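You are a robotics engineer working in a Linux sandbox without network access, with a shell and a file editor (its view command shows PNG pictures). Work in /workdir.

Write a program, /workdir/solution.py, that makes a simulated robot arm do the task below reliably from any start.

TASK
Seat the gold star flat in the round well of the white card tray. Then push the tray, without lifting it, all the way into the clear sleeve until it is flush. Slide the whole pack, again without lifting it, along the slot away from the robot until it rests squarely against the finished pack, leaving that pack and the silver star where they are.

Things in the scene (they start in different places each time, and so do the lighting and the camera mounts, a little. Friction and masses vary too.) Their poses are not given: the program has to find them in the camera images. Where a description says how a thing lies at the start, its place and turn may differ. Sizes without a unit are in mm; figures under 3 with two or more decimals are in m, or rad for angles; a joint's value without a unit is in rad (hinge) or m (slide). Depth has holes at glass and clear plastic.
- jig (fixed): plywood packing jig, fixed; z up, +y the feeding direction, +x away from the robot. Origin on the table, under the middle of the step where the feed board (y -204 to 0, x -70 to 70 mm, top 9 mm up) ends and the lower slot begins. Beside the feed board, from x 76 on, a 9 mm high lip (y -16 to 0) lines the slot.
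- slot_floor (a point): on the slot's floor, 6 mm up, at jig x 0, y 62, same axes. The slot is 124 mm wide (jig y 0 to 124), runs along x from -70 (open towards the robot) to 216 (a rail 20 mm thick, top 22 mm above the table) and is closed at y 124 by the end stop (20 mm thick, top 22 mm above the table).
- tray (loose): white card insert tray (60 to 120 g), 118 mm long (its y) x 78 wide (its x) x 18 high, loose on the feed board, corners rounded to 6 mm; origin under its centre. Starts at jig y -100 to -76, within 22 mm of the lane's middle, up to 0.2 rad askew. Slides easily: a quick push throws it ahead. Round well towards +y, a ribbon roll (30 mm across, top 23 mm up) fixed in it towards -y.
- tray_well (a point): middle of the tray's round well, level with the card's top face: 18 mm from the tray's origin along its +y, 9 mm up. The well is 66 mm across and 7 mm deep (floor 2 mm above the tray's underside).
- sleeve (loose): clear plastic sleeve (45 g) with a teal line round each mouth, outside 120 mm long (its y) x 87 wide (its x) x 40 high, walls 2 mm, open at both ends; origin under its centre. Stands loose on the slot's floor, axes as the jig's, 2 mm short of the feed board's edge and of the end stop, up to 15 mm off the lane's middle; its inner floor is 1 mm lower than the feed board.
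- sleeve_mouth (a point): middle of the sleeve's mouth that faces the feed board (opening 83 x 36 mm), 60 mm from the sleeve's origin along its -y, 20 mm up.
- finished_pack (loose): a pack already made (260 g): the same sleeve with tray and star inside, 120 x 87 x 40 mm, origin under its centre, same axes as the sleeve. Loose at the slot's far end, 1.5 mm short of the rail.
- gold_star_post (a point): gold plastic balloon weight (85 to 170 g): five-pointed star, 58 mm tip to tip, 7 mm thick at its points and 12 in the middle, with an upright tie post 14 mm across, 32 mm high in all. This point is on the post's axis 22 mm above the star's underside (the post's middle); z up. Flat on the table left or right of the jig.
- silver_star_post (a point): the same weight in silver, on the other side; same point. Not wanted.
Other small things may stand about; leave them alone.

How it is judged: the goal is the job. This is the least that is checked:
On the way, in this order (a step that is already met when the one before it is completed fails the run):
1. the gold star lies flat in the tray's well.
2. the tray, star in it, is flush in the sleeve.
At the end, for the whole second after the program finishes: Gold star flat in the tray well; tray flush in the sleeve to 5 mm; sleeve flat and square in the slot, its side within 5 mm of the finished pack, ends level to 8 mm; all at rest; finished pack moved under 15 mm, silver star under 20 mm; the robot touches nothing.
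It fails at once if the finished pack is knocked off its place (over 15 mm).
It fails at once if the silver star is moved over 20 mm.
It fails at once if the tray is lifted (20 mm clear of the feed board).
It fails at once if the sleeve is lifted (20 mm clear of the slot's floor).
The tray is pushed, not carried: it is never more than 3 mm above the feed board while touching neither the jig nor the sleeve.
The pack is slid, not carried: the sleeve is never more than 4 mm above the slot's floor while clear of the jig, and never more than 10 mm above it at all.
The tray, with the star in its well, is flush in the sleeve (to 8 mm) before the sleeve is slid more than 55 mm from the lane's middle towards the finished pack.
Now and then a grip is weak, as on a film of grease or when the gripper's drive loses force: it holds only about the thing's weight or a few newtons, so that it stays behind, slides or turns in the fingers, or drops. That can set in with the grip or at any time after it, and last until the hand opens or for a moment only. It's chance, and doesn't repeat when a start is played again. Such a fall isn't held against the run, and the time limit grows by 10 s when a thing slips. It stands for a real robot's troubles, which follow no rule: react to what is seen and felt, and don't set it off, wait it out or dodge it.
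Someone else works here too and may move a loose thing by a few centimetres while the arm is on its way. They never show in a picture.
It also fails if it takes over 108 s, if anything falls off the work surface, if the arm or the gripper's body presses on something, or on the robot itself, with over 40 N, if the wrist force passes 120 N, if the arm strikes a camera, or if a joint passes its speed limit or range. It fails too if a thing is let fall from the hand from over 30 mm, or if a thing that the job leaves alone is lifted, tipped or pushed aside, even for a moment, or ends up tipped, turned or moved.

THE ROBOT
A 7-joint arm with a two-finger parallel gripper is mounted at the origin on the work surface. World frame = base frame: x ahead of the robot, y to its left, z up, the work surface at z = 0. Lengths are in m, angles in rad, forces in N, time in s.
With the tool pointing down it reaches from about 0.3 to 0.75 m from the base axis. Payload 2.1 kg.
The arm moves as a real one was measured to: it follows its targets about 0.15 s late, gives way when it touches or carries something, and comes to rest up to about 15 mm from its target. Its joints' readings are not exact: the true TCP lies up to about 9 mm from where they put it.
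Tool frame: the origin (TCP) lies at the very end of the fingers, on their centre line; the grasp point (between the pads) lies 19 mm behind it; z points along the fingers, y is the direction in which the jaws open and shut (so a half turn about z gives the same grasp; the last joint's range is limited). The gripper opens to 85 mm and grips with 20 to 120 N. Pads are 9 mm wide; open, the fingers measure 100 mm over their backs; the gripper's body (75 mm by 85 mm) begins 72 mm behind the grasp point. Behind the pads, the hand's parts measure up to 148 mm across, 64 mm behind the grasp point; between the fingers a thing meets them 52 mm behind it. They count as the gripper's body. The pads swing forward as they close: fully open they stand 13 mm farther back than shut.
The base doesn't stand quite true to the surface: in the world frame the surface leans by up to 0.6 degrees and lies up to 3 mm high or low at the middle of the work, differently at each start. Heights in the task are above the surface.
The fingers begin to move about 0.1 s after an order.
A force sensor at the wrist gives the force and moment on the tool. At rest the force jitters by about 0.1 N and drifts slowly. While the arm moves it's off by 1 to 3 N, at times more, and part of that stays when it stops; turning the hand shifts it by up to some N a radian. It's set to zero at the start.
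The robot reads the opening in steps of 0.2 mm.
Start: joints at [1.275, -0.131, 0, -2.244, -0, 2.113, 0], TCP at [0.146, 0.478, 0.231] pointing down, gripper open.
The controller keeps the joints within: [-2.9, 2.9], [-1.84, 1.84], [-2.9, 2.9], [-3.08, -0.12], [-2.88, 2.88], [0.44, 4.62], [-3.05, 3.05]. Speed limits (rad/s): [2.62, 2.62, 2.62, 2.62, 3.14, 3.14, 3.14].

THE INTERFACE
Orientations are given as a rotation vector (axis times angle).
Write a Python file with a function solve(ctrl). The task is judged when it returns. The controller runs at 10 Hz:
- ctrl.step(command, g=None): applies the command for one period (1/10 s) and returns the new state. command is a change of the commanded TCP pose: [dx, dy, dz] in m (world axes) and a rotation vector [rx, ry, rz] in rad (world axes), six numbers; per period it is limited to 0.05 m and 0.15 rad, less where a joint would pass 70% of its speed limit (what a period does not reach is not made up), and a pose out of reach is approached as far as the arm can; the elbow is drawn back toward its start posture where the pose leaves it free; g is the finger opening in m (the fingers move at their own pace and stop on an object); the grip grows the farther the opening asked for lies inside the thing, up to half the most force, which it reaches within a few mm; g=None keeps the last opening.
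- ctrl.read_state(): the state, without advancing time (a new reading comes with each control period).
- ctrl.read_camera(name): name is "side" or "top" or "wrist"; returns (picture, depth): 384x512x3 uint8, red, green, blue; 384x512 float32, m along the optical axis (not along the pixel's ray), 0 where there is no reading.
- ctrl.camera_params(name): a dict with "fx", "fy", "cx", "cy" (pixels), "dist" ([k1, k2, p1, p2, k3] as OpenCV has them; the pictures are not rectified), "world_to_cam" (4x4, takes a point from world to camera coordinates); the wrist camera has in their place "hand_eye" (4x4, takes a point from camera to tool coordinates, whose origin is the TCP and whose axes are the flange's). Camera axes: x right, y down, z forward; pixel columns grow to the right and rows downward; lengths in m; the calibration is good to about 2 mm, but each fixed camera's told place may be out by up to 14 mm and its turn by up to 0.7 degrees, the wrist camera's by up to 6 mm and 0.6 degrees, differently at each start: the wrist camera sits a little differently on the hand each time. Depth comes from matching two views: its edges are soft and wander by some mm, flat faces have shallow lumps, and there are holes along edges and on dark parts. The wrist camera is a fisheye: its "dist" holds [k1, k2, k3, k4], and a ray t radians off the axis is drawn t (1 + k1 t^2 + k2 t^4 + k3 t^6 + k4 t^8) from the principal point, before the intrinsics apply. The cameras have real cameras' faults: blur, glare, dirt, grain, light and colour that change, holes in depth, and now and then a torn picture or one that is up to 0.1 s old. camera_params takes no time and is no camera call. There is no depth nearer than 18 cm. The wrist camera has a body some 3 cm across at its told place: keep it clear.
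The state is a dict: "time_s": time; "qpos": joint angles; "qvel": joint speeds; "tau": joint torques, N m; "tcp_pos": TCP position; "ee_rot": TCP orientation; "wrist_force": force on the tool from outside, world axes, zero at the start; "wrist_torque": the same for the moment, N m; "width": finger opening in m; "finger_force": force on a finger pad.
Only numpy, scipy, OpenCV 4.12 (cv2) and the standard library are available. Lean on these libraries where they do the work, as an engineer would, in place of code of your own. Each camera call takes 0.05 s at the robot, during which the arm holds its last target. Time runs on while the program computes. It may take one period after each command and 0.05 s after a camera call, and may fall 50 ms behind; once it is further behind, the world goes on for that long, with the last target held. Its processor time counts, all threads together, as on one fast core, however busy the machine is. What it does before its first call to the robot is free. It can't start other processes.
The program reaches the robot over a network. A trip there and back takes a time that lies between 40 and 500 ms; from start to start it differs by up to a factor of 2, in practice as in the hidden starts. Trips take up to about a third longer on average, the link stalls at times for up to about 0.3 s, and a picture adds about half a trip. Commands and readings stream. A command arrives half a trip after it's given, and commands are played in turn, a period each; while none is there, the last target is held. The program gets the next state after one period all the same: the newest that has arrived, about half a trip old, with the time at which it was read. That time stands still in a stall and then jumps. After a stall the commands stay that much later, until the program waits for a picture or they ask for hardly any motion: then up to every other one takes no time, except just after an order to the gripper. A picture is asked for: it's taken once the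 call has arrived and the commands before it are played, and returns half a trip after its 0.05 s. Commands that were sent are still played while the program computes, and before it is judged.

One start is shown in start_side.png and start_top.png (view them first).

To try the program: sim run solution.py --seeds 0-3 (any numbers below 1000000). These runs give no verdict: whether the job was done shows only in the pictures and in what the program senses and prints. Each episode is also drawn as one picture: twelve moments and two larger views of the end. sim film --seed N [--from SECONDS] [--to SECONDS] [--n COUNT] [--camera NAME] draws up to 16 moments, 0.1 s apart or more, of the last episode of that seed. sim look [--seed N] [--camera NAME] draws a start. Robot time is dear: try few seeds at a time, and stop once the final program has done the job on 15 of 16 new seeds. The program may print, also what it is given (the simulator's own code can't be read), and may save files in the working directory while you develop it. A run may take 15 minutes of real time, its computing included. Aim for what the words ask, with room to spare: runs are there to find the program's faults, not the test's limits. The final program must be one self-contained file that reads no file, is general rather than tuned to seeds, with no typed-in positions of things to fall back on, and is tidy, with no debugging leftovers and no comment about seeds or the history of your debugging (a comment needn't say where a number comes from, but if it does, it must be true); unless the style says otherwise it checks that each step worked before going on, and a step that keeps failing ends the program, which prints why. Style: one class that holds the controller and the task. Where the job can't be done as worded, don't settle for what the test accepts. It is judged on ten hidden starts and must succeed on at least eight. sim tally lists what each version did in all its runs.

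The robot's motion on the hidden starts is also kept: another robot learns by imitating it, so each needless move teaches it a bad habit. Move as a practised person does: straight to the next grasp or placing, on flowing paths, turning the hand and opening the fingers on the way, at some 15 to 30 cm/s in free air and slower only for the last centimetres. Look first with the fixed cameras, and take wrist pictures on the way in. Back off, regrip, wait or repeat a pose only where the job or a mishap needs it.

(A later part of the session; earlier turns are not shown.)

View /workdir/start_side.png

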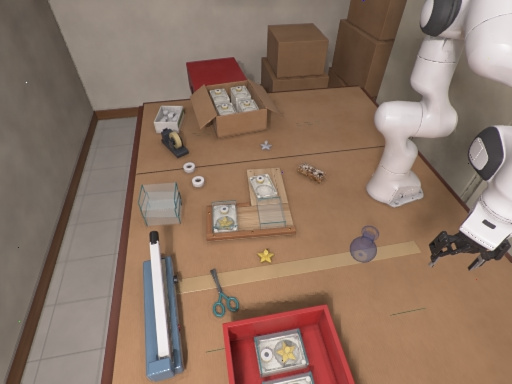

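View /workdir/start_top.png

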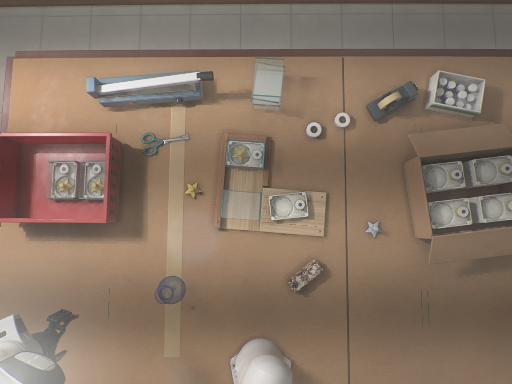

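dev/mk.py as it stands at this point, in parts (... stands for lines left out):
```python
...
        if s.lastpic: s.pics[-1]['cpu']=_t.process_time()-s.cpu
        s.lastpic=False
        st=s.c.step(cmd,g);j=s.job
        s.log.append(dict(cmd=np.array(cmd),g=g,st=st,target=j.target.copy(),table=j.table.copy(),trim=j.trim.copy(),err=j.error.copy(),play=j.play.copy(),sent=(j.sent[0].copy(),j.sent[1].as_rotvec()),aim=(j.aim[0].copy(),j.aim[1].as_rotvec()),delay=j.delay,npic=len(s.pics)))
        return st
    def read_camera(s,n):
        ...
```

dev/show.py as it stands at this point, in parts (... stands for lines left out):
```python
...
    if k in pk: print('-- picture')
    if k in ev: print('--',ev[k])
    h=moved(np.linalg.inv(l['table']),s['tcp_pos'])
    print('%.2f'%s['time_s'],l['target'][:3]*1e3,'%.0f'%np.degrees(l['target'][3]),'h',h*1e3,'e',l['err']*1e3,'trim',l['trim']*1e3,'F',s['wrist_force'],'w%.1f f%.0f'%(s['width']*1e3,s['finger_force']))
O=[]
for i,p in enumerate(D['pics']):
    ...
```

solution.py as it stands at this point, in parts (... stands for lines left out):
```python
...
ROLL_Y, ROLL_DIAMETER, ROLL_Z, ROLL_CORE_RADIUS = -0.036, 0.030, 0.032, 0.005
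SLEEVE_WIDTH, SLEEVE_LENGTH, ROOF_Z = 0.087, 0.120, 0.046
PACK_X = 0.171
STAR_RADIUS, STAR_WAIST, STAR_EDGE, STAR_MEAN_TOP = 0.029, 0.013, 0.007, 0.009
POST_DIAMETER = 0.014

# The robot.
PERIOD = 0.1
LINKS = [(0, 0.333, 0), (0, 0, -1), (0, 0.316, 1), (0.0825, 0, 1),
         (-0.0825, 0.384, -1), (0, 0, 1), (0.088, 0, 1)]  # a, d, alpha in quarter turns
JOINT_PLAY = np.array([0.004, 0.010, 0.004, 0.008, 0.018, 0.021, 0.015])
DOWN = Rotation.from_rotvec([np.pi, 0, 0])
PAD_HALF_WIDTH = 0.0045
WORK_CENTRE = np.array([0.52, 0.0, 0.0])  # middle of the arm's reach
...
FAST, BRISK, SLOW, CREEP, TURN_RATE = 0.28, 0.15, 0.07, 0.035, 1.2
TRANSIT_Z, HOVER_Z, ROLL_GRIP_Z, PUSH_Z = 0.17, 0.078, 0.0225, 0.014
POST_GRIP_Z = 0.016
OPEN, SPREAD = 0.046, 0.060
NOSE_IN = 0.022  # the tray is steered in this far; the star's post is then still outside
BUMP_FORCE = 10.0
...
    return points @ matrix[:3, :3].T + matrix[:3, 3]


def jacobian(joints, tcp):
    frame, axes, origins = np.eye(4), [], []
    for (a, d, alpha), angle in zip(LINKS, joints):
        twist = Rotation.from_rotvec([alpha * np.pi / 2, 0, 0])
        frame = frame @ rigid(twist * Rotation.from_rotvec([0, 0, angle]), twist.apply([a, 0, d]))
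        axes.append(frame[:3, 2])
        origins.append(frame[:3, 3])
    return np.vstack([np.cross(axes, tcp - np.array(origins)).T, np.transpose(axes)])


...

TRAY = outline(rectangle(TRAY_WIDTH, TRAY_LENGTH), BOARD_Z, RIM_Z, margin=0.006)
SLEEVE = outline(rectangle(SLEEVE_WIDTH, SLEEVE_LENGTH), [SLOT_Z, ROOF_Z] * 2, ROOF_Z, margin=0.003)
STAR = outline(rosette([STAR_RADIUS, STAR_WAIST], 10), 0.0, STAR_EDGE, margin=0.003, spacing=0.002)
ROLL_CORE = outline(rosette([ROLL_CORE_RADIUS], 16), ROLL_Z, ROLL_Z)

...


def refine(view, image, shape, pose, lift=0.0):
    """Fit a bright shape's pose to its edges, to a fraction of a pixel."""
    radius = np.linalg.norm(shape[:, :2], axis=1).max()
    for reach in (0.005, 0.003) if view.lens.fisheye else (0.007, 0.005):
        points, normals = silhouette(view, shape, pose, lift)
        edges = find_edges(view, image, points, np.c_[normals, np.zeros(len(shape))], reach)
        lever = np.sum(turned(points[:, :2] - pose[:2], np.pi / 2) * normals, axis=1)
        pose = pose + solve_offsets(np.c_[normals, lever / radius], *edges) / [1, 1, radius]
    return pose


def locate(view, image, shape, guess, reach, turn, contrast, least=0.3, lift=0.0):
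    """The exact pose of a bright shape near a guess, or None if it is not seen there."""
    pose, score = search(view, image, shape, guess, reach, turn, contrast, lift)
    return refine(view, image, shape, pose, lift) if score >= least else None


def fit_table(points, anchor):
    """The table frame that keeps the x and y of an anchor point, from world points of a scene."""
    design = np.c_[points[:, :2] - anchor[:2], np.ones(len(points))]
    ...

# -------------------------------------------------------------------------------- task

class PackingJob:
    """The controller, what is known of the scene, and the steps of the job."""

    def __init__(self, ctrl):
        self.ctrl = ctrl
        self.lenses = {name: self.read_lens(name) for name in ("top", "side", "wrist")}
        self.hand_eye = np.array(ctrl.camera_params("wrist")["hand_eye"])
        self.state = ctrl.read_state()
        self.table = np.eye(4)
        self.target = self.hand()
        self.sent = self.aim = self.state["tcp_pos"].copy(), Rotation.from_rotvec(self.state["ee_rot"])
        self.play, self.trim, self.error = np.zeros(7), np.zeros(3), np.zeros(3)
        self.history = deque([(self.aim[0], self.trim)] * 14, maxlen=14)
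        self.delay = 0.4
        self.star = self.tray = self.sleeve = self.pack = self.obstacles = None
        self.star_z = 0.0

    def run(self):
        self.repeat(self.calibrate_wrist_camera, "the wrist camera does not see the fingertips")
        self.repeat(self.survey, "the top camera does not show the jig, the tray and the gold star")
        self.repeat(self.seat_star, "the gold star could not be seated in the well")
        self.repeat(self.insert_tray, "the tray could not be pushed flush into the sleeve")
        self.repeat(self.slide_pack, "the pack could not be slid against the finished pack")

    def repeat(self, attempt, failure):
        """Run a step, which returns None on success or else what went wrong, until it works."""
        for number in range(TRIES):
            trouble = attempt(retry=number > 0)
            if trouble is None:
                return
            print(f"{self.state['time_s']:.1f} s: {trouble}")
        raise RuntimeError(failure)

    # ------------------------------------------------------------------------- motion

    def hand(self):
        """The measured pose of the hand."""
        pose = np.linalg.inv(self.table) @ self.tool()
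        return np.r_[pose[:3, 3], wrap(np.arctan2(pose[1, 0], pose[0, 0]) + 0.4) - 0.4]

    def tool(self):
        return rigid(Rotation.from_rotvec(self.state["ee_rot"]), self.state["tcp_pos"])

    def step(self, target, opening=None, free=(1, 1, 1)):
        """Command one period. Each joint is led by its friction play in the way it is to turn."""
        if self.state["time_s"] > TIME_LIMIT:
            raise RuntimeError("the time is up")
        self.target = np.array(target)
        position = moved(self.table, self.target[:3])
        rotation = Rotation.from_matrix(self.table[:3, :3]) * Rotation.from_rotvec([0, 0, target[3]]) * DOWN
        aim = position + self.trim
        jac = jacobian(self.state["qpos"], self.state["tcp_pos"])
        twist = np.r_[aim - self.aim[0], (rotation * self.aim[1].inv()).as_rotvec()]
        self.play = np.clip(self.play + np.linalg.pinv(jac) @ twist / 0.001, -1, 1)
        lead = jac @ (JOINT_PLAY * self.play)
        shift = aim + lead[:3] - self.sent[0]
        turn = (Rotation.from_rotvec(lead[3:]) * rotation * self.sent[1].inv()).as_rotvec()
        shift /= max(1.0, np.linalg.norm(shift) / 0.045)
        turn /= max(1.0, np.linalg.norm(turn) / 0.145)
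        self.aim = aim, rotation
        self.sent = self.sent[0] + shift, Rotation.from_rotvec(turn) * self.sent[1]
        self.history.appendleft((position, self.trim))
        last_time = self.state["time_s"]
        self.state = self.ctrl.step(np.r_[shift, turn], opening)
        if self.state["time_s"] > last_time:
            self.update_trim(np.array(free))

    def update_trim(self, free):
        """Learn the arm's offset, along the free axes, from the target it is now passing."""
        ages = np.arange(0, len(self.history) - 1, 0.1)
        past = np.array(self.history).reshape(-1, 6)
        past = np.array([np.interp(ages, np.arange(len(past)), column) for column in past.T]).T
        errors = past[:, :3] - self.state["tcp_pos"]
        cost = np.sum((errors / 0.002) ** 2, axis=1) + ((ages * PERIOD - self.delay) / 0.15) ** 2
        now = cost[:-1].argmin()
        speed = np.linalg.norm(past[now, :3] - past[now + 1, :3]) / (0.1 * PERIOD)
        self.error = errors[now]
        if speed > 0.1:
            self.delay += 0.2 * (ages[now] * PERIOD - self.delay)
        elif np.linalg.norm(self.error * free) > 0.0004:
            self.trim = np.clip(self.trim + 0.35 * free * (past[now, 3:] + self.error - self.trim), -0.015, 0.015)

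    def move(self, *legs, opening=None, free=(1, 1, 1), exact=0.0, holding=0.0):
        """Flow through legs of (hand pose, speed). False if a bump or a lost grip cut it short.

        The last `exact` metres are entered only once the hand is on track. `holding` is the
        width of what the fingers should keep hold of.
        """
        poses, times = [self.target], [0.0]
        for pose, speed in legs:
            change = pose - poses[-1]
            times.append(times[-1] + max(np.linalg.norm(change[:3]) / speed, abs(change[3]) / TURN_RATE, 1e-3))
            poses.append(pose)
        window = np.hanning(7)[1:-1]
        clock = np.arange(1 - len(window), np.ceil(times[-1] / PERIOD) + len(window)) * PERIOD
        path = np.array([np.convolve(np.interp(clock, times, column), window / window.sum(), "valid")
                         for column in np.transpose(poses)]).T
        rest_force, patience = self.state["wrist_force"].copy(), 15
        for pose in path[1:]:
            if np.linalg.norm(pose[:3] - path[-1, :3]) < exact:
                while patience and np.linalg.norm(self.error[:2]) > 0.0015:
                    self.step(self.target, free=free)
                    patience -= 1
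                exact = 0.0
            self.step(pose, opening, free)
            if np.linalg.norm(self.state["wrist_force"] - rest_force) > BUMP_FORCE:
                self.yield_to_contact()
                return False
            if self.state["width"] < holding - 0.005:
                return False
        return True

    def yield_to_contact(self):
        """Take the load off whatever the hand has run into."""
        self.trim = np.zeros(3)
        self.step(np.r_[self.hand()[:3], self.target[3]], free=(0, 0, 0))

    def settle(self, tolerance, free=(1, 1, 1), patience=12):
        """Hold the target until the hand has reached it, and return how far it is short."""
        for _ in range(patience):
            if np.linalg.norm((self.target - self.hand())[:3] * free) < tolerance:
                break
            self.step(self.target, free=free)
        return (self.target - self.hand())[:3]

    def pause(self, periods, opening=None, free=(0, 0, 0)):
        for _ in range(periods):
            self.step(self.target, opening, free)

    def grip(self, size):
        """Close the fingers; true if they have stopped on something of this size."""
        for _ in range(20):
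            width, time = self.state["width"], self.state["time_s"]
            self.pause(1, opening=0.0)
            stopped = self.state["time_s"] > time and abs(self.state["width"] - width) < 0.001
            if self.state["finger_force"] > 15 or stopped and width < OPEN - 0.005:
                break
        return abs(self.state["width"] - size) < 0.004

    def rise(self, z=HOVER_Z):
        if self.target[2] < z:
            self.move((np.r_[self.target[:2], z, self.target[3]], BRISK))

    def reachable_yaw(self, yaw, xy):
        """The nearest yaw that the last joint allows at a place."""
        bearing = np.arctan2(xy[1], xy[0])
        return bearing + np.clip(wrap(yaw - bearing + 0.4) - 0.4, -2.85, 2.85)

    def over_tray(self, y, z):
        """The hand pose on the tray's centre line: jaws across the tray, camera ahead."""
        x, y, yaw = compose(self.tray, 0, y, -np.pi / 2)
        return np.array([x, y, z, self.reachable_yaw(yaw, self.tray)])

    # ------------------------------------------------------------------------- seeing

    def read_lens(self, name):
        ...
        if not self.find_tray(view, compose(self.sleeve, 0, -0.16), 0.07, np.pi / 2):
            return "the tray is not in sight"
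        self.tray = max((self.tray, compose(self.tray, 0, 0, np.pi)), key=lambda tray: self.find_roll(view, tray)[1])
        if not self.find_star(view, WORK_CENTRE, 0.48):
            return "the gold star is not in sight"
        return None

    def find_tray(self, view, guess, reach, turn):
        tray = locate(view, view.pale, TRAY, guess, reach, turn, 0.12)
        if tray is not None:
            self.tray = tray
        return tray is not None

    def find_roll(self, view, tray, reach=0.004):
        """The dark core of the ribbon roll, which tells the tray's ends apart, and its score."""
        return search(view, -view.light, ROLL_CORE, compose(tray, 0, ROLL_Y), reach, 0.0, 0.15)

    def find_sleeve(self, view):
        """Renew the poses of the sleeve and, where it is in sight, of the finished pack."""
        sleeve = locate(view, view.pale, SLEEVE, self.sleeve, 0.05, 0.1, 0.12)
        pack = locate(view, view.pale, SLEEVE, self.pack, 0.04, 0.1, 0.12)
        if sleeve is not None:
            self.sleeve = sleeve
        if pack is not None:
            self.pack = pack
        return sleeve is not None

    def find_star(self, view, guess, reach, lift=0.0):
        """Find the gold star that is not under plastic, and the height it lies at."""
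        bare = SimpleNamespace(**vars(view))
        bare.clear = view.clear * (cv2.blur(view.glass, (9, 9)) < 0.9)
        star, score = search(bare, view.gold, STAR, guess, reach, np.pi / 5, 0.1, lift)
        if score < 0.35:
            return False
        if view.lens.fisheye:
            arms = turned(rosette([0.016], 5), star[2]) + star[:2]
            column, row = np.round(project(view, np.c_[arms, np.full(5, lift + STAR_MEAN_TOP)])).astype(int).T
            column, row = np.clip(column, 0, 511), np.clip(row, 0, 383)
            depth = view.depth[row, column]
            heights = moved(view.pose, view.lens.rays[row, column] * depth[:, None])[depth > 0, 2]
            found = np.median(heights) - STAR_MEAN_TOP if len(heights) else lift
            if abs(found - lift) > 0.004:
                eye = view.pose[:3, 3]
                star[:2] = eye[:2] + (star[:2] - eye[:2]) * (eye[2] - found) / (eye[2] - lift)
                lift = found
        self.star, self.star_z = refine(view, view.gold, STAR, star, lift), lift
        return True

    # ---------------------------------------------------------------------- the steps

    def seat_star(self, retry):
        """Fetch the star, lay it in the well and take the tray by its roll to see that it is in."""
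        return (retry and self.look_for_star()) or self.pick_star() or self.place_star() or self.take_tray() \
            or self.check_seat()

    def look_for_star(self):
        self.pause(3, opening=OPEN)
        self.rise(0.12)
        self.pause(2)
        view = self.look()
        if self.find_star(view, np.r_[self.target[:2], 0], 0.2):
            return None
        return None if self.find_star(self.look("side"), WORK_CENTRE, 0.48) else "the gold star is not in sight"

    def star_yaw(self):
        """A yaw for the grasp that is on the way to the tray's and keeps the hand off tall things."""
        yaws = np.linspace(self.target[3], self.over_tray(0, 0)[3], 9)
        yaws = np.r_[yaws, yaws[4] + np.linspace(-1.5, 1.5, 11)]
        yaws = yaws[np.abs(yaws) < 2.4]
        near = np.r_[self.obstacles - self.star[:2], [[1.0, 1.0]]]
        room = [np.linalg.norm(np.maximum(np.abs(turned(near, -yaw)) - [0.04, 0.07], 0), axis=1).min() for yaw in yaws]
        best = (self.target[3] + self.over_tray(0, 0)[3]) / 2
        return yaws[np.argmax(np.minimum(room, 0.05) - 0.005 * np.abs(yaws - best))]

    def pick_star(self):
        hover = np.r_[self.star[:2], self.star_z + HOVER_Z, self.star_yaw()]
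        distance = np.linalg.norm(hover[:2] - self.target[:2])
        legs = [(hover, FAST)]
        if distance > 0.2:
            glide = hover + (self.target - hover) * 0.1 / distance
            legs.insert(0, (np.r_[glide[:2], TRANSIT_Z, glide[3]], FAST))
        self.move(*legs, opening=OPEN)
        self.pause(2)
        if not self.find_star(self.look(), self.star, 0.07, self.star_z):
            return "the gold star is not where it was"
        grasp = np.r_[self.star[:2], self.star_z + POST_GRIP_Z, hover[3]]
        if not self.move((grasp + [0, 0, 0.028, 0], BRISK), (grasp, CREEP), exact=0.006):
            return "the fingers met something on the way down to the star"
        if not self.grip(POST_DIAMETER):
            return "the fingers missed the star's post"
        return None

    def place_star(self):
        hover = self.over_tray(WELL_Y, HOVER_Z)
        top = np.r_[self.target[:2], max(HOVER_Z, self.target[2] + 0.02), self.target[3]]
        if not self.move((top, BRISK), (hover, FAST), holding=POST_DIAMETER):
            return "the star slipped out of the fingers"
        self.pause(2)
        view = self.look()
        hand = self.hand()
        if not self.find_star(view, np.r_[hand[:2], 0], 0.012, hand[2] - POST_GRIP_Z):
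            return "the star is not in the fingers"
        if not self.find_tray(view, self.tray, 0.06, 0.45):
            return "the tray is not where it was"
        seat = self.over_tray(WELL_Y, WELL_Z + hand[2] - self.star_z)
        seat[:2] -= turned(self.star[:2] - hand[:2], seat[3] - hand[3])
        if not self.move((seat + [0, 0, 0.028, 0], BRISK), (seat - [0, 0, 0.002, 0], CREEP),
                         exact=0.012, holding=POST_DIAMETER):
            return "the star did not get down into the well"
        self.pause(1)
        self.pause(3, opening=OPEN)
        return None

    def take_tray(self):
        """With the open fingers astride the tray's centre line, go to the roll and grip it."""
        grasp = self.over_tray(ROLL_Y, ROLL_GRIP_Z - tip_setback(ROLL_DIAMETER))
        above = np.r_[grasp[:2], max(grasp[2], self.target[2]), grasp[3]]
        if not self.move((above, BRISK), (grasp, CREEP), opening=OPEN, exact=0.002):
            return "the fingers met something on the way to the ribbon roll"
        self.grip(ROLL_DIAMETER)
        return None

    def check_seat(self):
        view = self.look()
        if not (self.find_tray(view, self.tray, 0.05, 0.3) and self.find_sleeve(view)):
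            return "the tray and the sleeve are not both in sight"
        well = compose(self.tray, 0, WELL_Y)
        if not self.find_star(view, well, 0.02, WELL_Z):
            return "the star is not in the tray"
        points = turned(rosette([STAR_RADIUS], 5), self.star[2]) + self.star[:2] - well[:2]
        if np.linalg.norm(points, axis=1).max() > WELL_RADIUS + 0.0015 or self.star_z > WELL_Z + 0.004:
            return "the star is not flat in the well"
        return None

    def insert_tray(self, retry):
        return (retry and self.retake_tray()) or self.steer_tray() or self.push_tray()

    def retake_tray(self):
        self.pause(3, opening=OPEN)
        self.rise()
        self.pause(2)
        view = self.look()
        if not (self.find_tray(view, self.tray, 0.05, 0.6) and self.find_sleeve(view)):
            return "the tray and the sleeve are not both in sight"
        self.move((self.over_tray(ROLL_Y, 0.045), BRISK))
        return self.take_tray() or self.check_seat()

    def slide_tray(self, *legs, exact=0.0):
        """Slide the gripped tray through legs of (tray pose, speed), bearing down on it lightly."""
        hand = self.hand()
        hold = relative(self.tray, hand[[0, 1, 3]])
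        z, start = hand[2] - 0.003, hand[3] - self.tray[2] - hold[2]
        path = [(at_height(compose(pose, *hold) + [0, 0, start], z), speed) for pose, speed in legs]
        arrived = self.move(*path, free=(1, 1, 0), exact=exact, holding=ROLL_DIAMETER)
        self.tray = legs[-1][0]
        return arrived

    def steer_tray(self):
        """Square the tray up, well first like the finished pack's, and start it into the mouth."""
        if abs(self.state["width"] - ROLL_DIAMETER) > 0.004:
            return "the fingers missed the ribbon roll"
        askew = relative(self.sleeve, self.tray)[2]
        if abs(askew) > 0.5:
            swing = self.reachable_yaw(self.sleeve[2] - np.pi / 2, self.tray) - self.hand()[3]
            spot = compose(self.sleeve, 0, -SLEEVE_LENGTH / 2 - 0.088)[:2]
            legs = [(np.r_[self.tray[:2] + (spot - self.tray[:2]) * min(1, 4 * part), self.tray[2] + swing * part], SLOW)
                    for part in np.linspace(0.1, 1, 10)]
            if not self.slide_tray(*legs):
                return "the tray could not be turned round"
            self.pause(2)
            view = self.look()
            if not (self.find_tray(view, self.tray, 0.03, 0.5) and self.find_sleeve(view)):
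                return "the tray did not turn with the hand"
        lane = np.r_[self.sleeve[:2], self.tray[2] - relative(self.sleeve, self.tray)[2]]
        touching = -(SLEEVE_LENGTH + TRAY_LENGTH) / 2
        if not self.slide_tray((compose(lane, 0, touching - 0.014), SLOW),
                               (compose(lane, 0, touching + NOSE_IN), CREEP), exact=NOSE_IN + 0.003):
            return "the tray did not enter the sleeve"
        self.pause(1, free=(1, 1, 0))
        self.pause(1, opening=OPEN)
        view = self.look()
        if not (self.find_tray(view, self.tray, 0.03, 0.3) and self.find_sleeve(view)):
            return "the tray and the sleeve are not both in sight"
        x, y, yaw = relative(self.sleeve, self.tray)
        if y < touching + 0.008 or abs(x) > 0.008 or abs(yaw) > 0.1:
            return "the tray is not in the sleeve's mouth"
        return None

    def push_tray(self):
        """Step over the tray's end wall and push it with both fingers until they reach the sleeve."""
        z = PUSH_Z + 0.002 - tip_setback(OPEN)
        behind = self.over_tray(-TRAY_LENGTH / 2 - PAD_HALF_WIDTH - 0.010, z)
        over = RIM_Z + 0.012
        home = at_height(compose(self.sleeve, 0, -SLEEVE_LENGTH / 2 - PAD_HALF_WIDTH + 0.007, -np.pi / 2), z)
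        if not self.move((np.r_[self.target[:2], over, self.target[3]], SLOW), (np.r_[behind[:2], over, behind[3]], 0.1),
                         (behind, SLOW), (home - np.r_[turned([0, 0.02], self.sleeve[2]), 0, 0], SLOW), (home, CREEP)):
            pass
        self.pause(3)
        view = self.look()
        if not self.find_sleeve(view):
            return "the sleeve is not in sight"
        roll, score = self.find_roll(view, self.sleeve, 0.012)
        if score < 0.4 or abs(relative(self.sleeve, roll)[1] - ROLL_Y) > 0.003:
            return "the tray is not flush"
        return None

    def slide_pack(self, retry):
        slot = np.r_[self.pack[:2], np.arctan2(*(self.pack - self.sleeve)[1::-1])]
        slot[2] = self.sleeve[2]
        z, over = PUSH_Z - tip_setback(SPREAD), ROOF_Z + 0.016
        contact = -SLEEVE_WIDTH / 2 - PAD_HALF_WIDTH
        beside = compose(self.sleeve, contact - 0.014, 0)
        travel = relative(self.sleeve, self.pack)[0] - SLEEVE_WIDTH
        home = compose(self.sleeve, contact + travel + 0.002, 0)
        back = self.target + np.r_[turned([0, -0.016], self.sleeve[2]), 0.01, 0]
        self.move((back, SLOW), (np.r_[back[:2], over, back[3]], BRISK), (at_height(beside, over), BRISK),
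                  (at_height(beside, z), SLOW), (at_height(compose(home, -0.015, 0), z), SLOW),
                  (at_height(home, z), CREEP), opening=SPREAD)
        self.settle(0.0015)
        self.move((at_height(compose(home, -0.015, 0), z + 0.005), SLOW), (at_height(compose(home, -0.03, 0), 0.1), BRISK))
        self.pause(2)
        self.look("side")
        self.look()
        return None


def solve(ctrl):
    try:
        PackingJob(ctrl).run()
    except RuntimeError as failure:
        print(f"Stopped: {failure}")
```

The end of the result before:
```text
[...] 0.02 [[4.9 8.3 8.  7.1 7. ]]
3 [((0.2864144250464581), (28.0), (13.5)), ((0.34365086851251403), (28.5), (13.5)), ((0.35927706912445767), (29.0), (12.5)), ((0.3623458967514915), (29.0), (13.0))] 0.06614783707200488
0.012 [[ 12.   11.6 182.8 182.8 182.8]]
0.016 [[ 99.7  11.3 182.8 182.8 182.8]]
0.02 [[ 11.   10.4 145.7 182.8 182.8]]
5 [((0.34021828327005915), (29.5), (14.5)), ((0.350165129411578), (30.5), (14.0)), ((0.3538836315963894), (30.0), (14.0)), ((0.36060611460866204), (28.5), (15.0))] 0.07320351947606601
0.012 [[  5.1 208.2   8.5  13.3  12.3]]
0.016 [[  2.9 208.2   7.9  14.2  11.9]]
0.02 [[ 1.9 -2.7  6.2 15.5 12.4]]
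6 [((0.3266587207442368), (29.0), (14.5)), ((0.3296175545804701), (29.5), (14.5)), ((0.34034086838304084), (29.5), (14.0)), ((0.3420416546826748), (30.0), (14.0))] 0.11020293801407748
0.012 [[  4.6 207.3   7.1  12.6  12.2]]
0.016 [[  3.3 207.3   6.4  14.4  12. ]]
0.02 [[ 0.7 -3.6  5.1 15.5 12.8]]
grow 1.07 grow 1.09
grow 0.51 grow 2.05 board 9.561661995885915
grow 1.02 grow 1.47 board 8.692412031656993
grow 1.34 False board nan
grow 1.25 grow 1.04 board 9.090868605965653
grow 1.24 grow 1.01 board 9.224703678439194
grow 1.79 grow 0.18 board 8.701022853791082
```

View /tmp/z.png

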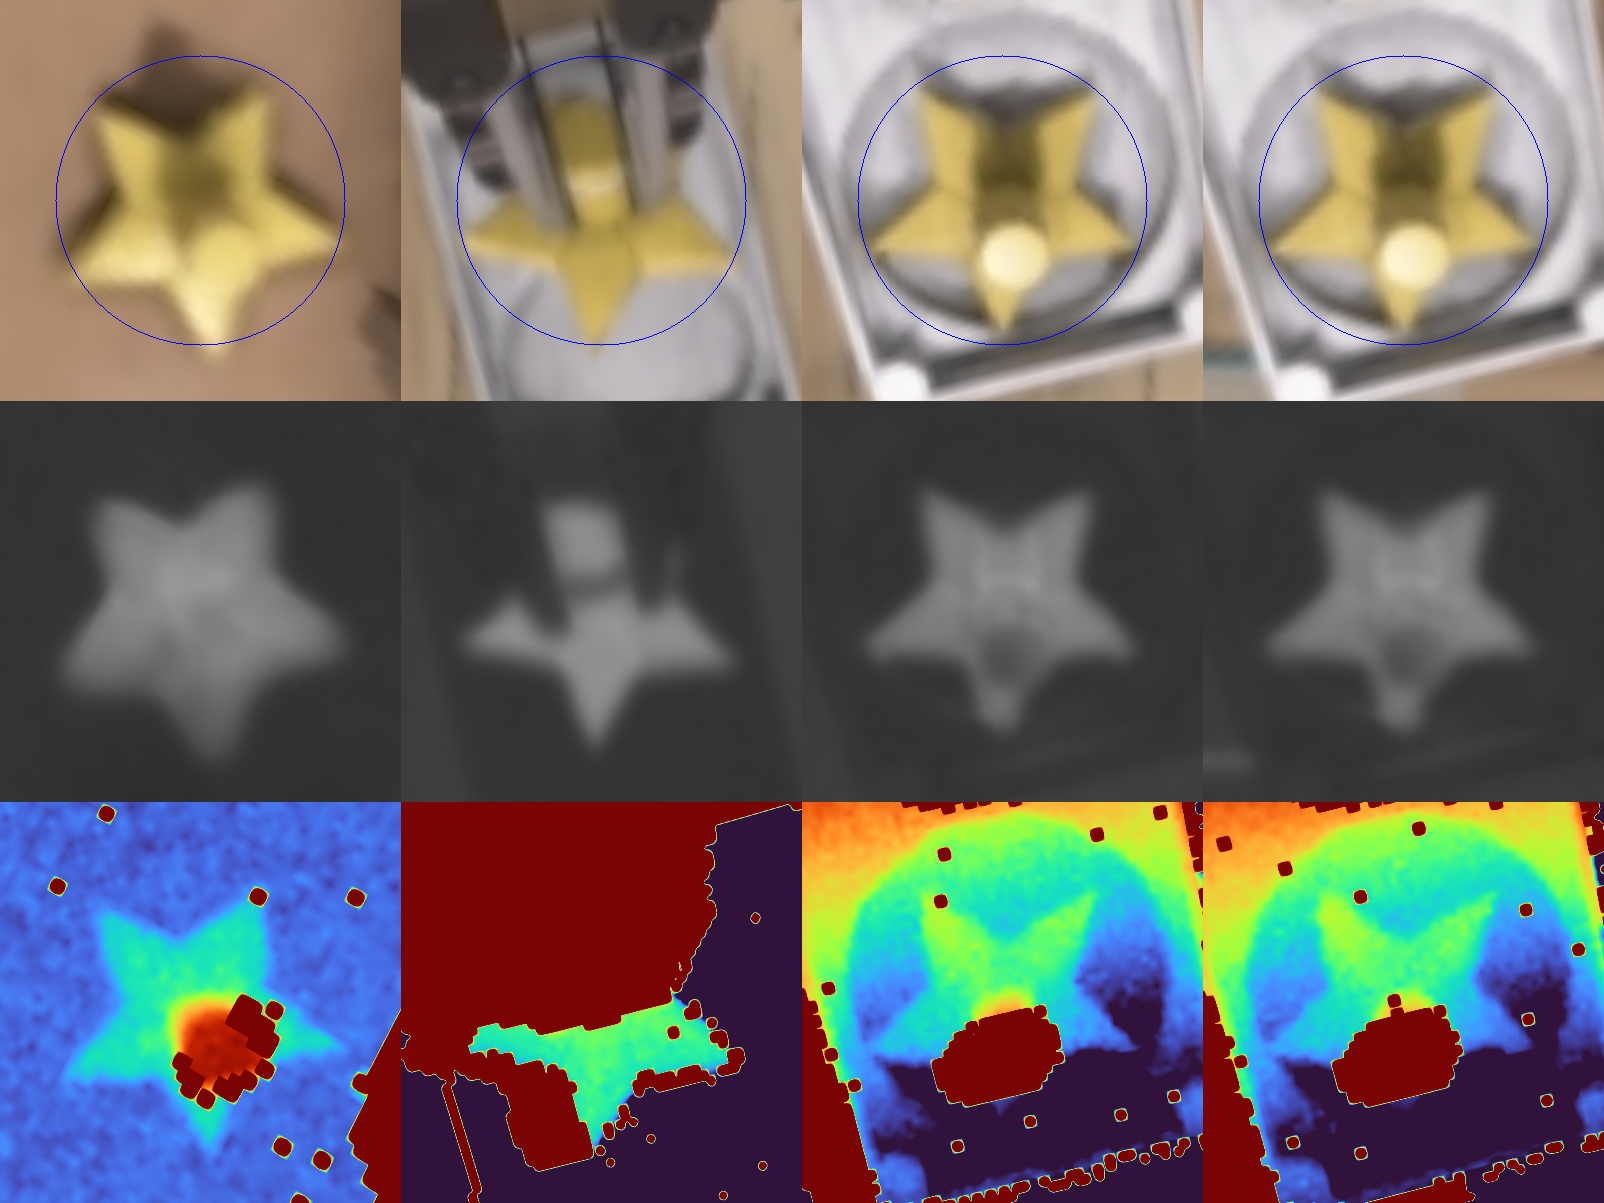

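```bash
cd /workdir; python3 - <<'E'
s=open('solution.py').read()
def rep(a,b,n=1):
    global s
    assert s.count(a)>=1,a
    s=s.replace(a,b)
rep('''STAR_RADIUS, STAR_WAIST, STAR_EDGE, STAR_MEAN_TOP = 0.029, 0.013, 0.007, 0.009
POST_DIAMETER = 0.014''','''STAR_RADIUS, STAR_WAIST, STAR_EDGE_Z, STAR_ARM_Z = 0.029, 0.014, 0.007, 0.008
POST_DIAMETER, POST_MIDDLE_Z = 0.014, 0.022
TOUCHING = -(SLEEVE_LENGTH + TRAY_LENGTH) / 2  # the tray's y in the sleeve's frame, nose at the mouth''')
rep("0.0, STAR_EDGE,","0.0, STAR_EDGE_Z,")
rep('''JOINT_PLAY = np.array([0.004, 0.010, 0.004, 0.008, 0.018, 0.021, 0.015])
''','''TOOL_LENGTH = 0.1914
# Fitted to the arm's recorded motion; the friction is set a quarter low so as not to overshoot.
JOINT_STIFFNESS = np.diag([25.0, 25.0, 60.0, 37.0, 20.0, 16.0, 9.0])
FLANGE_STIFFNESS = np.diag([480.0] * 3 + [9.0] * 3)
JOINT_FRICTION = 0.75 * np.array([0.56, 1.07, 1.0, 0.70, 0.57, 0.58, 0.27])
ELBOW_RETURN = 0.06  # share of the elbow's swing that the controller takes back each period
''')
rep('''OPEN, SPREAD = 0.046, 0.060''','''OPEN, ROLL_OPEN, SPREAD = 0.042, 0.038, 0.060  # ROLL_OPEN fits between the tray's corner posts''')
rep('''def jacobian(joints, tcp):
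    frame, axes''','''def jacobians(joints, *points):
    """The arm's Jacobian at each of some points that move with the tool."""
    frame, axes''')
rep("    return np.vstack([np.cross(axes, tcp - np.array(origins)).T, np.transpose(axes)])","    return [np.c_[np.cross(axes, point - np.array(origins)), axes].T for point in points]")
rep('''    """Fit a bright shape's pose to its edges, to a fraction of a pixel."""''','''    """Fit a bright shape's pose to its edges, allowing for the even swelling that blur causes."""''')
rep('''        pose = pose + solve_offsets(np.c_[normals, lever / radius], *edges) / [1, 1, radius]''','''        design = np.c_[normals, lever / radius, np.full(len(shape), 0.2)]
        pose = pose + solve_offsets(design, *edges)[:3] / [1, 1, radius]''')
rep("least=0.3, lift=0.0):","least=0.4):")
rep('''turn, contrast, lift)
    return refine(view, image, shape, pose, lift) if''','''turn, contrast)
    return refine(view, image, shape, pose) if''')
rep('''def fit_table(''','''def star_support(view, star, lift):
    """Height and slope of what a star lies on, from the depth of its arms; None without depth."""
    arms = turned(np.vstack([rosette([radius], 5) for radius in (0.018, 0.020, 0.022)]), star[2])
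    pixels = project(view, np.c_[arms + star[:2], np.full(len(arms), lift + STAR_ARM_Z)])
    column, row = np.clip(np.round(pixels).astype(int), 0, [511, 383]).T
    seen = (view.depth[row, column] > 0) & (view.clear[row, column] > 0)
    if seen.sum() < 5:
        return None
    points = moved(view.pose, view.lens.rays[row, column] * view.depth[row, column, None])[seen]
    design = np.c_[np.ones(seen.sum()), arms[seen]]
    fit = least_squares(lambda x: np.r_[design @ x - points[:, 2], 0.01 * x[1:]],
                        [np.median(points[:, 2]), 0, 0], loss="soft_l1", f_scale=0.001, x_scale=[1, 50, 50])
    return fit.x[0] - STAR_ARM_Z, fit.x[1:]


def fit_table(''')
s=s[:s.index("class PackingJob")]+'''class PackingJob:
    """The controller, what is known of the scene, and the steps of the job.

    A step returns None when it has worked, or else a few words on what went wrong.
    """

    def __init__(self, ctrl):
        self.ctrl = ctrl
        self.lenses = {name: self.read_lens(name) for name in ("top", "side", "wrist")}
        self.hand_eye = np.array(ctrl.camera_params("wrist")["hand_eye"])
        self.state = ctrl.read_state()
        self.table = np.eye(4)
        self.target = self.hand()
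        self.sent = self.aim = np.array(self.state["tcp_pos"]), Rotation.from_rotvec(self.state["ee_rot"])
        self.drift, self.elbow, self.trim, self.delay = np.zeros(7), 0.0, np.zeros(3), 0.4
        self.history = deque([(self.aim[0], self.trim)] * 14, maxlen=14)
        self.star = self.tray = self.sleeve = self.pack = self.obstacles = None
        self.star_z, self.star_slope = 0.0, np.zeros(2)
        self.grip_height = None  # of the fingertips above the star's underside, while it is held

    def run(self):
        self.repeat(self.calibrate_wrist_camera, "the wrist camera does not see the fingertips")
        self.repeat(self.survey, "the top camera does not show the jig, the tray and the gold star")
        self.repeat(self.seat_star, "the gold star could not be seated in the well")
        self.repeat(self.insert_tray, "the tray could not be pushed flush into the sleeve")
        self.repeat(self.slide_pack, "the pack could not be slid against the finished pack")

    def repeat(self, step, failure):
        for number in range(TRIES):
            trouble = step(retry=number > 0)
            if trouble is None:
                return
            print(f"{self.state['time_s']:.1f} s: {trouble}")
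        raise RuntimeError(failure)

    # ------------------------------------------------------------------------- motion

    def tool(self):
        return rigid(Rotation.from_rotvec(self.state["ee_rot"]), self.state["tcp_pos"])

    def hand(self):
        """The measured pose of the hand."""
        pose = np.linalg.inv(self.table) @ self.tool()
        return np.r_[pose[:3, 3], wrap(np.arctan2(pose[1, 0], pose[0, 0]) + 0.4) - 0.4]

    def step(self, target, opening=None, free=(1, 1, 1)):
        """Command one period; the arm's offset is learnt along the `free` axes."""
        if self.state["time_s"] > TIME_LIMIT:
            raise RuntimeError("the time is up")
        self.target = np.array(target)
        position = moved(self.table, self.target[:3])
        rotation = Rotation.from_matrix(self.table[:3, :3]) * Rotation.from_rotvec([0, 0, target[3]]) * DOWN
        lead = self.friction_lead(position + self.trim, rotation)
        shift = position + self.trim + lead[:3] - self.sent[0]
        turn = (Rotation.from_rotvec(lead[3:]) * rotation * self.sent[1].inv()).as_rotvec()
        shift /= max(1.0, np.linalg.norm(shift) / 0.045)
        turn /= max(1.0, np.linalg.norm(turn) / 0.145)
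        self.sent = self.sent[0] + shift, Rotation.from_rotvec(turn) * self.sent[1]
        self.history.appendleft((position, self.trim))
        last_time = self.state["time_s"]
        self.state = self.ctrl.step(np.r_[shift, turn], opening)
        if self.state["time_s"] > last_time:
            self.update_trim(np.array(free))

    def friction_lead(self, position, rotation):
        """How far the command must run ahead of a new aim to overcome the joints' friction."""
        tool = self.tool()
        at_tcp, at_flange = jacobians(self.state["qpos"], tool[:3, 3], tool[:3, 3] - TOOL_LENGTH * tool[:3, 2])
        inverse = np.linalg.pinv(at_tcp)
        twist = np.r_[position - self.aim[0], (rotation * self.aim[1].inv()).as_rotvec()]
        turns = inverse @ twist - ELBOW_RETURN * self.elbow * (np.eye(7) - inverse @ at_tcp)[2]
        self.aim, self.elbow = (position, rotation), self.elbow + turns[2]
        self.drift = np.clip(self.drift + turns / 0.001, -1, 1)
        stiffness = JOINT_STIFFNESS + at_flange.T @ FLANGE_STIFFNESS @ at_flange
        return at_tcp @ np.linalg.solve(stiffness, JOINT_FRICTION * self.drift)

    def update_trim(self, free):
        """Learn the arm's offset from the earlier target that it is now passing."""
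        ages = np.arange(0, len(self.history) - 1, 0.1)
        past = np.array(self.history).reshape(-1, 6)
        past = np.array([np.interp(ages, np.arange(len(past)), column) for column in past.T]).T
        errors = past[:, :3] - self.state["tcp_pos"]
        cost = np.sum((errors / 0.002) ** 2, axis=1) + ((ages * PERIOD - self.delay) / 0.15) ** 2
        now = cost[:-1].argmin()
        speed = np.linalg.norm(past[now, :3] - past[now + 1, :3]) / (0.1 * PERIOD)
        if speed > 0.1:
            self.delay += 0.2 * (ages[now] * PERIOD - self.delay)
        elif speed < 0.08 and np.linalg.norm(errors[now] * free) > 0.0005:
            change = past[now, 3:] + errors[now] - self.trim
            self.trim = np.clip(self.trim + 0.28 * free * change, -0.012, 0.012)

    def move(self, *legs, opening=None, free=(1, 1, 1), gate=(0.0, 0.0), holding=0.0):
        """Flow through legs of (hand pose, speed). False if a bump or a lost grip cut it short.

        With a `gate` of (distance, tolerance), that last distance is entered only once the hand
        is that near the last leg's line. `holding` is the width of what the fingers hold.
        """
        poses, times = [self.target], [0.0]
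        for pose, speed in legs:
            change = pose - poses[-1]
            times.append(times[-1] + max(np.linalg.norm(change[:3]) / speed, abs(change[3]) / TURN_RATE, 1e-3))
            poses.append(pose)
        window = np.hanning(7)[1:-1]
        clock = np.arange(1 - len(window), np.ceil(times[-1] / PERIOD) + len(window)) * PERIOD
        path = deque(np.array([np.convolve(np.interp(clock, times, column), window / window.sum(), "valid")
                               for column in np.transpose(poses)]).T[1:])
        goal, line = poses[-1][:3], (poses[-1] - poses[-2])[:3]
        rest_force, patience = np.array(self.state["wrist_force"]), 15
        while path:
            if patience and np.linalg.norm(path[0][:3] - goal) < gate[0]:
                off_line = np.linalg.norm(np.cross(self.hand()[:3] - goal, line)) / np.linalg.norm(line)
                patience = patience - 1 if off_line > gate[1] else 0
                if patience:
                    path.appendleft(self.target)
            self.step(path.popleft(), opening, free)
            allowed = BUMP_FORCE + 3.0 * abs(self.target[3] - poses[0][3])
            if np.linalg.norm(self.state["wrist_force"] - rest_force) > allowed:
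                self.ease_off()
                return False
            if self.state["width"] < holding - 0.007:
                return False
        return True

    def ease_off(self):
        """Take the load off whatever the hand has run into."""
        self.trim = np.zeros(3)
        self.step(np.r_[self.hand()[:3], self.target[3]], free=(0, 0, 0))
        self.pause(3)

    def pause(self, periods, opening=None, free=(0, 0, 0)):
        for _ in range(periods):
            self.step(self.target, opening, free)

    def wait_for(self, done, opening=None, free=(0, 0, 0), patience=14):
        """Hold the target until a condition is met, and tell whether it was."""
        for _ in range(patience):
            if done():
                return True
            self.step(self.target, opening, free)
        return done()

    def rise(self, z):
        if self.target[2] < z:
            self.move((np.r_[self.target[:2], z, self.target[3]], BRISK))

    def over_tray(self, y, z):
        """The hand pose on the tray's centre line: jaws across it and camera ahead, if the wrist can."""
        x, y, yaw = compose(self.tray, 0, y, -np.pi / 2)
        bearing = np.arctan2(y, x)
        return np.array([x, y, z, bearing + np.clip(wrap(yaw - bearing + 0.2) - 0.2, -2.8, 2.8)])

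'''+s[s.index("    # ------------------------------------------------------------------------- seeing"):s.index("    def find_tray(")]+'''    def find_tray(self, view, guess, reach, turn):
        tray = locate(view, view.pale, TRAY, guess, reach, turn, 0.12)
        if tray is not None:
            self.tray = tray
        return tray is not None

    def find_roll(self, view, tray, reach=0.004):
        """The dark core of the ribbon roll, which tells the tray's ends apart, and its score."""
        return search(view, -view.light, ROLL_CORE, compose(tray, 0, ROLL_Y), reach, 0.0, 0.15)

    def find_sleeve(self, view):
        sleeve = locate(view, view.pale, SLEEVE, self.sleeve, 0.05, 0.1, 0.12)
        if sleeve is not None:
            self.sleeve = sleeve
        return sleeve is not None

    def find_pack(self, view):
        pack = locate(view, view.pale, SLEEVE, self.pack, 0.04, 0.1, 0.12)
        if pack is not None:
            self.pack = pack
        return pack is not None

    def find_star(self, view, guess, reach, lifts=(0.0,), least=0.35):
        """Find the gold star near a guess, at about one of some heights, and how it lies."""
        (star, score), lift = max(((search(view, view.gold, STAR, guess, reach, np.pi / 5, 0.1, lift), lift)
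                                   for lift in lifts), key=lambda found: found[0][1])
        if score < least:
            return False
        star = refine(view, view.gold, STAR, star, lift)
        height, slope = view.lens.fisheye and star_support(view, star, lift) or (lift, np.zeros(2))
        if abs(height - lift) > 0.004:
            eye = view.pose[:3, 3]
            star[:2] = eye[:2] + (star[:2] - eye[:2]) * (eye[2] - height) / (eye[2] - lift)
            star, lift = refine(view, view.gold, STAR, star, height), height
        self.star, self.star_z = star, lift
        self.star_slope = slope if np.linalg.norm(slope) > 0.08 else np.zeros(2)
        return True

    def find_loose_star(self, view, lifts=(0.0,)):
        """Search widely for the gold star, passing over those that are under plastic."""
        view.clear = view.clear * (cv2.blur(view.glass, (9, 9)) < 0.9)
        centre, reach = (np.r_[self.target[:2], 0], 0.18) if view.lens.fisheye else (WORK_CENTRE, 0.48)
        return self.find_star(view, centre, reach, lifts, least=0.5)

    def star_seated(self):
        well = compose(self.tray, 0, WELL_Y)
        tips = turned(rosette([STAR_RADIUS], 5), self.star[2]) + self.star[:2] - well[:2]
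        return np.linalg.norm(tips, axis=1).max() < WELL_RADIUS + 0.0015 and self.star_z < WELL_Z + 0.005

    def tray_started(self):
        """Whether the tray's nose is squarely inside the sleeve."""
        x, y, yaw = relative(self.sleeve, self.tray)
        return y > TOUCHING + 0.008 and abs(x) < 0.008 and abs(yaw) < 0.1

    def step_back(self, z, opening):
        """After a mishap: let go, rise and take a wrist picture."""
        self.pause(3, opening=opening)
        self.rise(z)
        self.pause(2)
        return self.look()

    # ----------------------------------------------------------- step 1: seat the star

    def seat_star(self, retry):
        if self.grip_height is None or self.state["width"] < POST_DIAMETER - 0.007:
            self.grip_height = None
            if retry:
                view = self.step_back(0.12, ROLL_OPEN)
                tray_seen = self.find_tray(view, self.tray, 0.05, 0.45)
                if self.find_loose_star(view, (0.0, WELL_Z, ROOF_Z)):
                    if tray_seen and self.star_seated():
                        return None
                elif not any(self.find_loose_star(self.look(name)) for name in ("top", "side")):
                    return "the gold star is not in sight"
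            trouble = self.pick_star()
            if trouble:
                return trouble
        return self.place_star()

    def star_yaw(self):
        """A yaw for the grasp that is on the way to the tray's and keeps the hand off tall things."""
        halfway = (self.target[3] + self.over_tray(0, 0)[3]) / 2
        yaws = np.clip(halfway + np.linspace(-1.5, 1.5, 21), -2.0, 2.0)
        near = np.r_[self.obstacles - self.star[:2], [[1.0, 1.0]]]
        room = [np.linalg.norm(np.maximum(np.abs(turned(near, -yaw)) - [0.04, 0.07], 0), axis=1).min() for yaw in yaws]
        return yaws[np.argmax(np.minimum(room, 0.05) - 0.005 * np.abs(yaws - halfway))]

    def pick_star(self):
        hover = np.r_[self.star[:2], self.star_z + HOVER_Z, self.star_yaw()]
        distance = np.linalg.norm(hover[:2] - self.target[:2])
        legs = [(hover, FAST)]
        if distance > 0.2:
            glide = hover + (self.target - hover) * 0.1 / distance
            legs.insert(0, (np.r_[glide[:2], TRANSIT_Z, glide[3]], FAST))
        if not self.move(*legs, opening=OPEN):
            return "the hand met something on the way to the star"
        self.pause(2)
        if not self.find_star(self.look(), self.star, 0.07, (self.star_z,)):
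            return "the gold star is not where it was"
        post = self.star[:2] - POST_MIDDLE_Z * self.star_slope
        grasp = np.r_[post, self.star_z + POST_GRIP_Z, hover[3]]
        if not self.move((grasp + [0, 0, 0.030, 0], BRISK), (grasp, CREEP), gate=(0.004, 0.002)):
            return "the fingers met something on the way down to the star"
        self.wait_for(lambda: self.state["width"] < POST_DIAMETER + 0.002, opening=0.0)
        self.wait_for(lambda: self.state["finger_force"] > 15, patience=3)
        if abs(self.state["width"] - POST_DIAMETER) > 0.007:
            return "the fingers missed the star's post"
        self.grip_height = self.hand()[2] - self.star_z
        return None

    def place_star(self):
        lifted = np.r_[self.target[:2], max(HOVER_Z, self.target[2]), self.target[3]]
        if not self.move((lifted, BRISK), (self.over_tray(WELL_Y, HOVER_Z), FAST), holding=POST_DIAMETER):
            return "the star was not brought to the tray"
        for last_try in (False, True):
            self.pause(2)
            view, hand = self.look(), self.hand()
            if not self.find_star(view, np.r_[hand[:2], 0], 0.012, (hand[2] - self.grip_height,), least=0.2):
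                return "the star is not seen in the fingers"
            if not self.find_tray(view, self.tray, 0.06, 0.45):
                return "the tray is not where it was"
            seat = self.over_tray(WELL_Y, WELL_Z + hand[2] - self.star_z)
            seat[:2] -= turned(self.star[:2] - hand[:2], seat[3] - hand[3])
            lowered = self.move((seat + [0, 0, 0.030, 0], BRISK), (seat - [0, 0, 0.002, 0], CREEP),
                                gate=(0.012, 0.0015), holding=POST_DIAMETER)
            if self.state["width"] < POST_DIAMETER - 0.007:
                return "the star slipped out of the fingers"
            if lowered and self.wait_for(lambda: self.hand()[2] < seat[2] + 0.0035, free=(1, 1, 0)):
                break
            if not last_try:
                self.rise(seat[2] + 0.04)
            elif self.hand()[2] > seat[2] + 0.012:
                return "the star does not go down into the well"
        self.pause(3, opening=OPEN)
        self.grip_height = None
        view = self.look()
        if not (self.find_tray(view, self.tray, 0.02, 0.15)
                and self.find_star(view, compose(self.tray, 0, WELL_Y), 0.015, (WELL_Z,), least=0.25)
                and self.star_seated()):
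            return "the star is not flat in the well"
        return None

    # --------------------------------------------------------- step 2: insert the tray

    def insert_tray(self, retry):
        if retry:
            view = self.step_back(HOVER_Z, ROLL_OPEN)
            if not (self.find_tray(view, self.tray, 0.06, 0.6) and self.find_sleeve(view)):
                return "the tray and the sleeve are not both in sight"
            if self.tray_started() and relative(self.sleeve, self.tray)[1] > TOUCHING + 0.045:
                return self.push_tray()
        return self.take_tray() or self.steer_tray() or self.push_tray()

    def take_tray(self):
        """Run the open fingers along the tray's centre line to the ribbon roll and grip it lightly."""
        grasp = self.over_tray(ROLL_Y, ROLL_GRIP_Z)
        above = grasp + [0, 0, 0.005 if self.target[2] < ROLL_Z + 0.01 else 0.025, 0]
        if not self.move((above, 0.1), (grasp, CREEP), opening=OPEN, gate=(0.001, 0.0018)):
            return "the fingers met something on the way to the ribbon roll"
        self.pause(4, opening=ROLL_DIAMETER - 0.008)
        view = self.look()
        if not (self.find_tray(view, self.tray, 0.04, 0.15) and self.find_sleeve(view)):
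            return "the tray and the sleeve are not both in sight"
        if np.linalg.norm(compose(self.tray, 0, ROLL_Y)[:2] - self.hand()[:2]) > 0.007 \\
                or self.state["width"] < ROLL_DIAMETER - 0.007:
            return "the fingers missed the ribbon roll"
        return None

    def slide_tray(self, *legs, gate=(0.0, 0.0)):
        """Slide the gripped tray through legs of (tray pose, speed), bearing down on it lightly."""
        hand = self.hand()
        hold = relative(self.tray, hand[[0, 1, 3]])
        path = [(at_height(compose(pose, *hold), hand[2] - 0.003), speed) for pose, speed in legs]
        arrived = self.move(*path, free=(1, 1, 0), gate=gate, holding=ROLL_DIAMETER)
        self.tray = compose(self.target[[0, 1, 3]], *relative(hold, np.zeros(3)))
        return arrived

    def steer_tray(self):
        """Square the tray up, well first like the finished pack's, and start it into the mouth."""
        ahead = self.hand()[3] + np.pi / 2
        self.tray[2] = ahead + wrap(self.tray[2] - ahead)
        if abs(self.tray[2] - self.sleeve[2]) > 0.5:
            change = compose(self.sleeve, 0, TOUCHING - 0.028) - self.tray
            legs = [(self.tray + change * [min(1, 4 * part), min(1, 4 * part), part], SLOW)
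                    for part in np.linspace(0.1, 1, 10)]
            if not self.slide_tray(*legs):
                return "the tray could not be turned round"
            self.pause(3, free=(1, 1, 0))
            view = self.look()
            if not (self.find_tray(view, self.tray, 0.03, 0.5) and self.find_sleeve(view)):
                return "the tray did not turn with the hand"
        if not self.slide_tray((compose(self.sleeve, 0, TOUCHING - 0.014), SLOW),
                               (compose(self.sleeve, 0, TOUCHING + NOSE_IN), CREEP), gate=(NOSE_IN + 0.002, 0.002)):
            return "the tray did not enter the sleeve"
        self.pause(1)
        self.pause(1, opening=ROLL_OPEN)
        view = self.look()
        if not (self.find_tray(view, self.tray, 0.03, 0.2) and self.find_sleeve(view) and self.tray_started()):
            return "the tray is not in the sleeve's mouth"
        return None

    def push_tray(self):
        """Step over the tray's end wall and push it with both fingers until they reach the sleeve."""
        z, over = PUSH_Z, max(RIM_Z + 0.011, self.target[2])
        behind = self.over_tray(-TRAY_LENGTH / 2 - PAD_HALF_WIDTH - 0.012, z)
        mouth = compose(self.sleeve, 0, -SLEEVE_LENGTH / 2 - PAD_HALF_WIDTH, -np.pi / 2)
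        legs = [(np.r_[self.target[:2], over, self.target[3]], SLOW), (np.r_[behind[:2], over, behind[3]], 0.1),
                (behind, SLOW)]
        if relative(self.sleeve, self.tray)[1] < -0.02:
            legs.append((at_height(compose(mouth, 0.012, 0), z), SLOW))
        self.move(*legs, (at_height(compose(mouth, -0.009, 0), z), CREEP), free=(1, 0, 1))
        self.pause(2)
        view = self.look()
        if not (self.find_sleeve(view) and self.find_pack(view)):
            return "the sleeve and the finished pack are not both in sight"
        roll, score = self.find_roll(view, self.sleeve, 0.012)
        if score < 0.4 or abs(relative(self.sleeve, refine(view, -view.light, ROLL_CORE, roll))[1] - ROLL_Y) > 0.003:
            return "the tray is not flush"
        self.tray = self.sleeve.copy()
        return None

    # ---------------------------------------------------------- step 3: slide the pack

    def slide_pack(self, retry):
        z, over = PUSH_Z - tip_setback(SPREAD), ROOF_Z + 0.012
        contact = -SLEEVE_WIDTH / 2 - PAD_HALF_WIDTH
        beside = compose(self.sleeve, contact - 0.014, 0)
        travel = relative(self.sleeve, self.pack)[0] - SLEEVE_WIDTH
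        home = compose(self.sleeve, contact + travel + 0.002, 0)
        back = self.hand() + np.r_[turned([0, -0.016], self.sleeve[2]), 0.01, 0]
        self.move((back, SLOW), (np.r_[back[:2], over, back[3]], BRISK), (at_height(beside, over), BRISK),
                  (at_height(beside, z), SLOW), (at_height(compose(home, -0.015, 0), z), SLOW),
                  (at_height(home, z), CREEP), opening=SPREAD)
        self.wait_for(lambda: relative(home, self.hand()[[0, 1, 3]])[0] > -0.001, free=(1, 1, 1))
        self.move((at_height(compose(home, -0.015, 0), z + 0.005), SLOW), (at_height(compose(home, -0.03, 0), 0.1), BRISK))
        self.pause(2)
        self.look("side")
        self.look()
        return None


def solve(ctrl):
    try:
        PackingJob(ctrl).run()
    except RuntimeError as failure:
        print(f"Stopped: {failure}")
'''
rep('if not self.find_star(view, WORK_CENTRE, 0.48):','if not self.find_loose_star(view):')
open('solution.py','w').write(s)
s=open('dev/mk.py').read();s=s.replace("err=j.error.copy(),play=j.play.copy(),","");open('dev/mk.py','w').write(s)
s=open('dev/show.py').read();s=s.replace("'e',l['err']*1e3,","");open('dev/show.py','w').write(s)
E
python3 dev/mk.py; sim run dev/rec.py --seeds 3; python3 dev/show.py 1 3 40
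```

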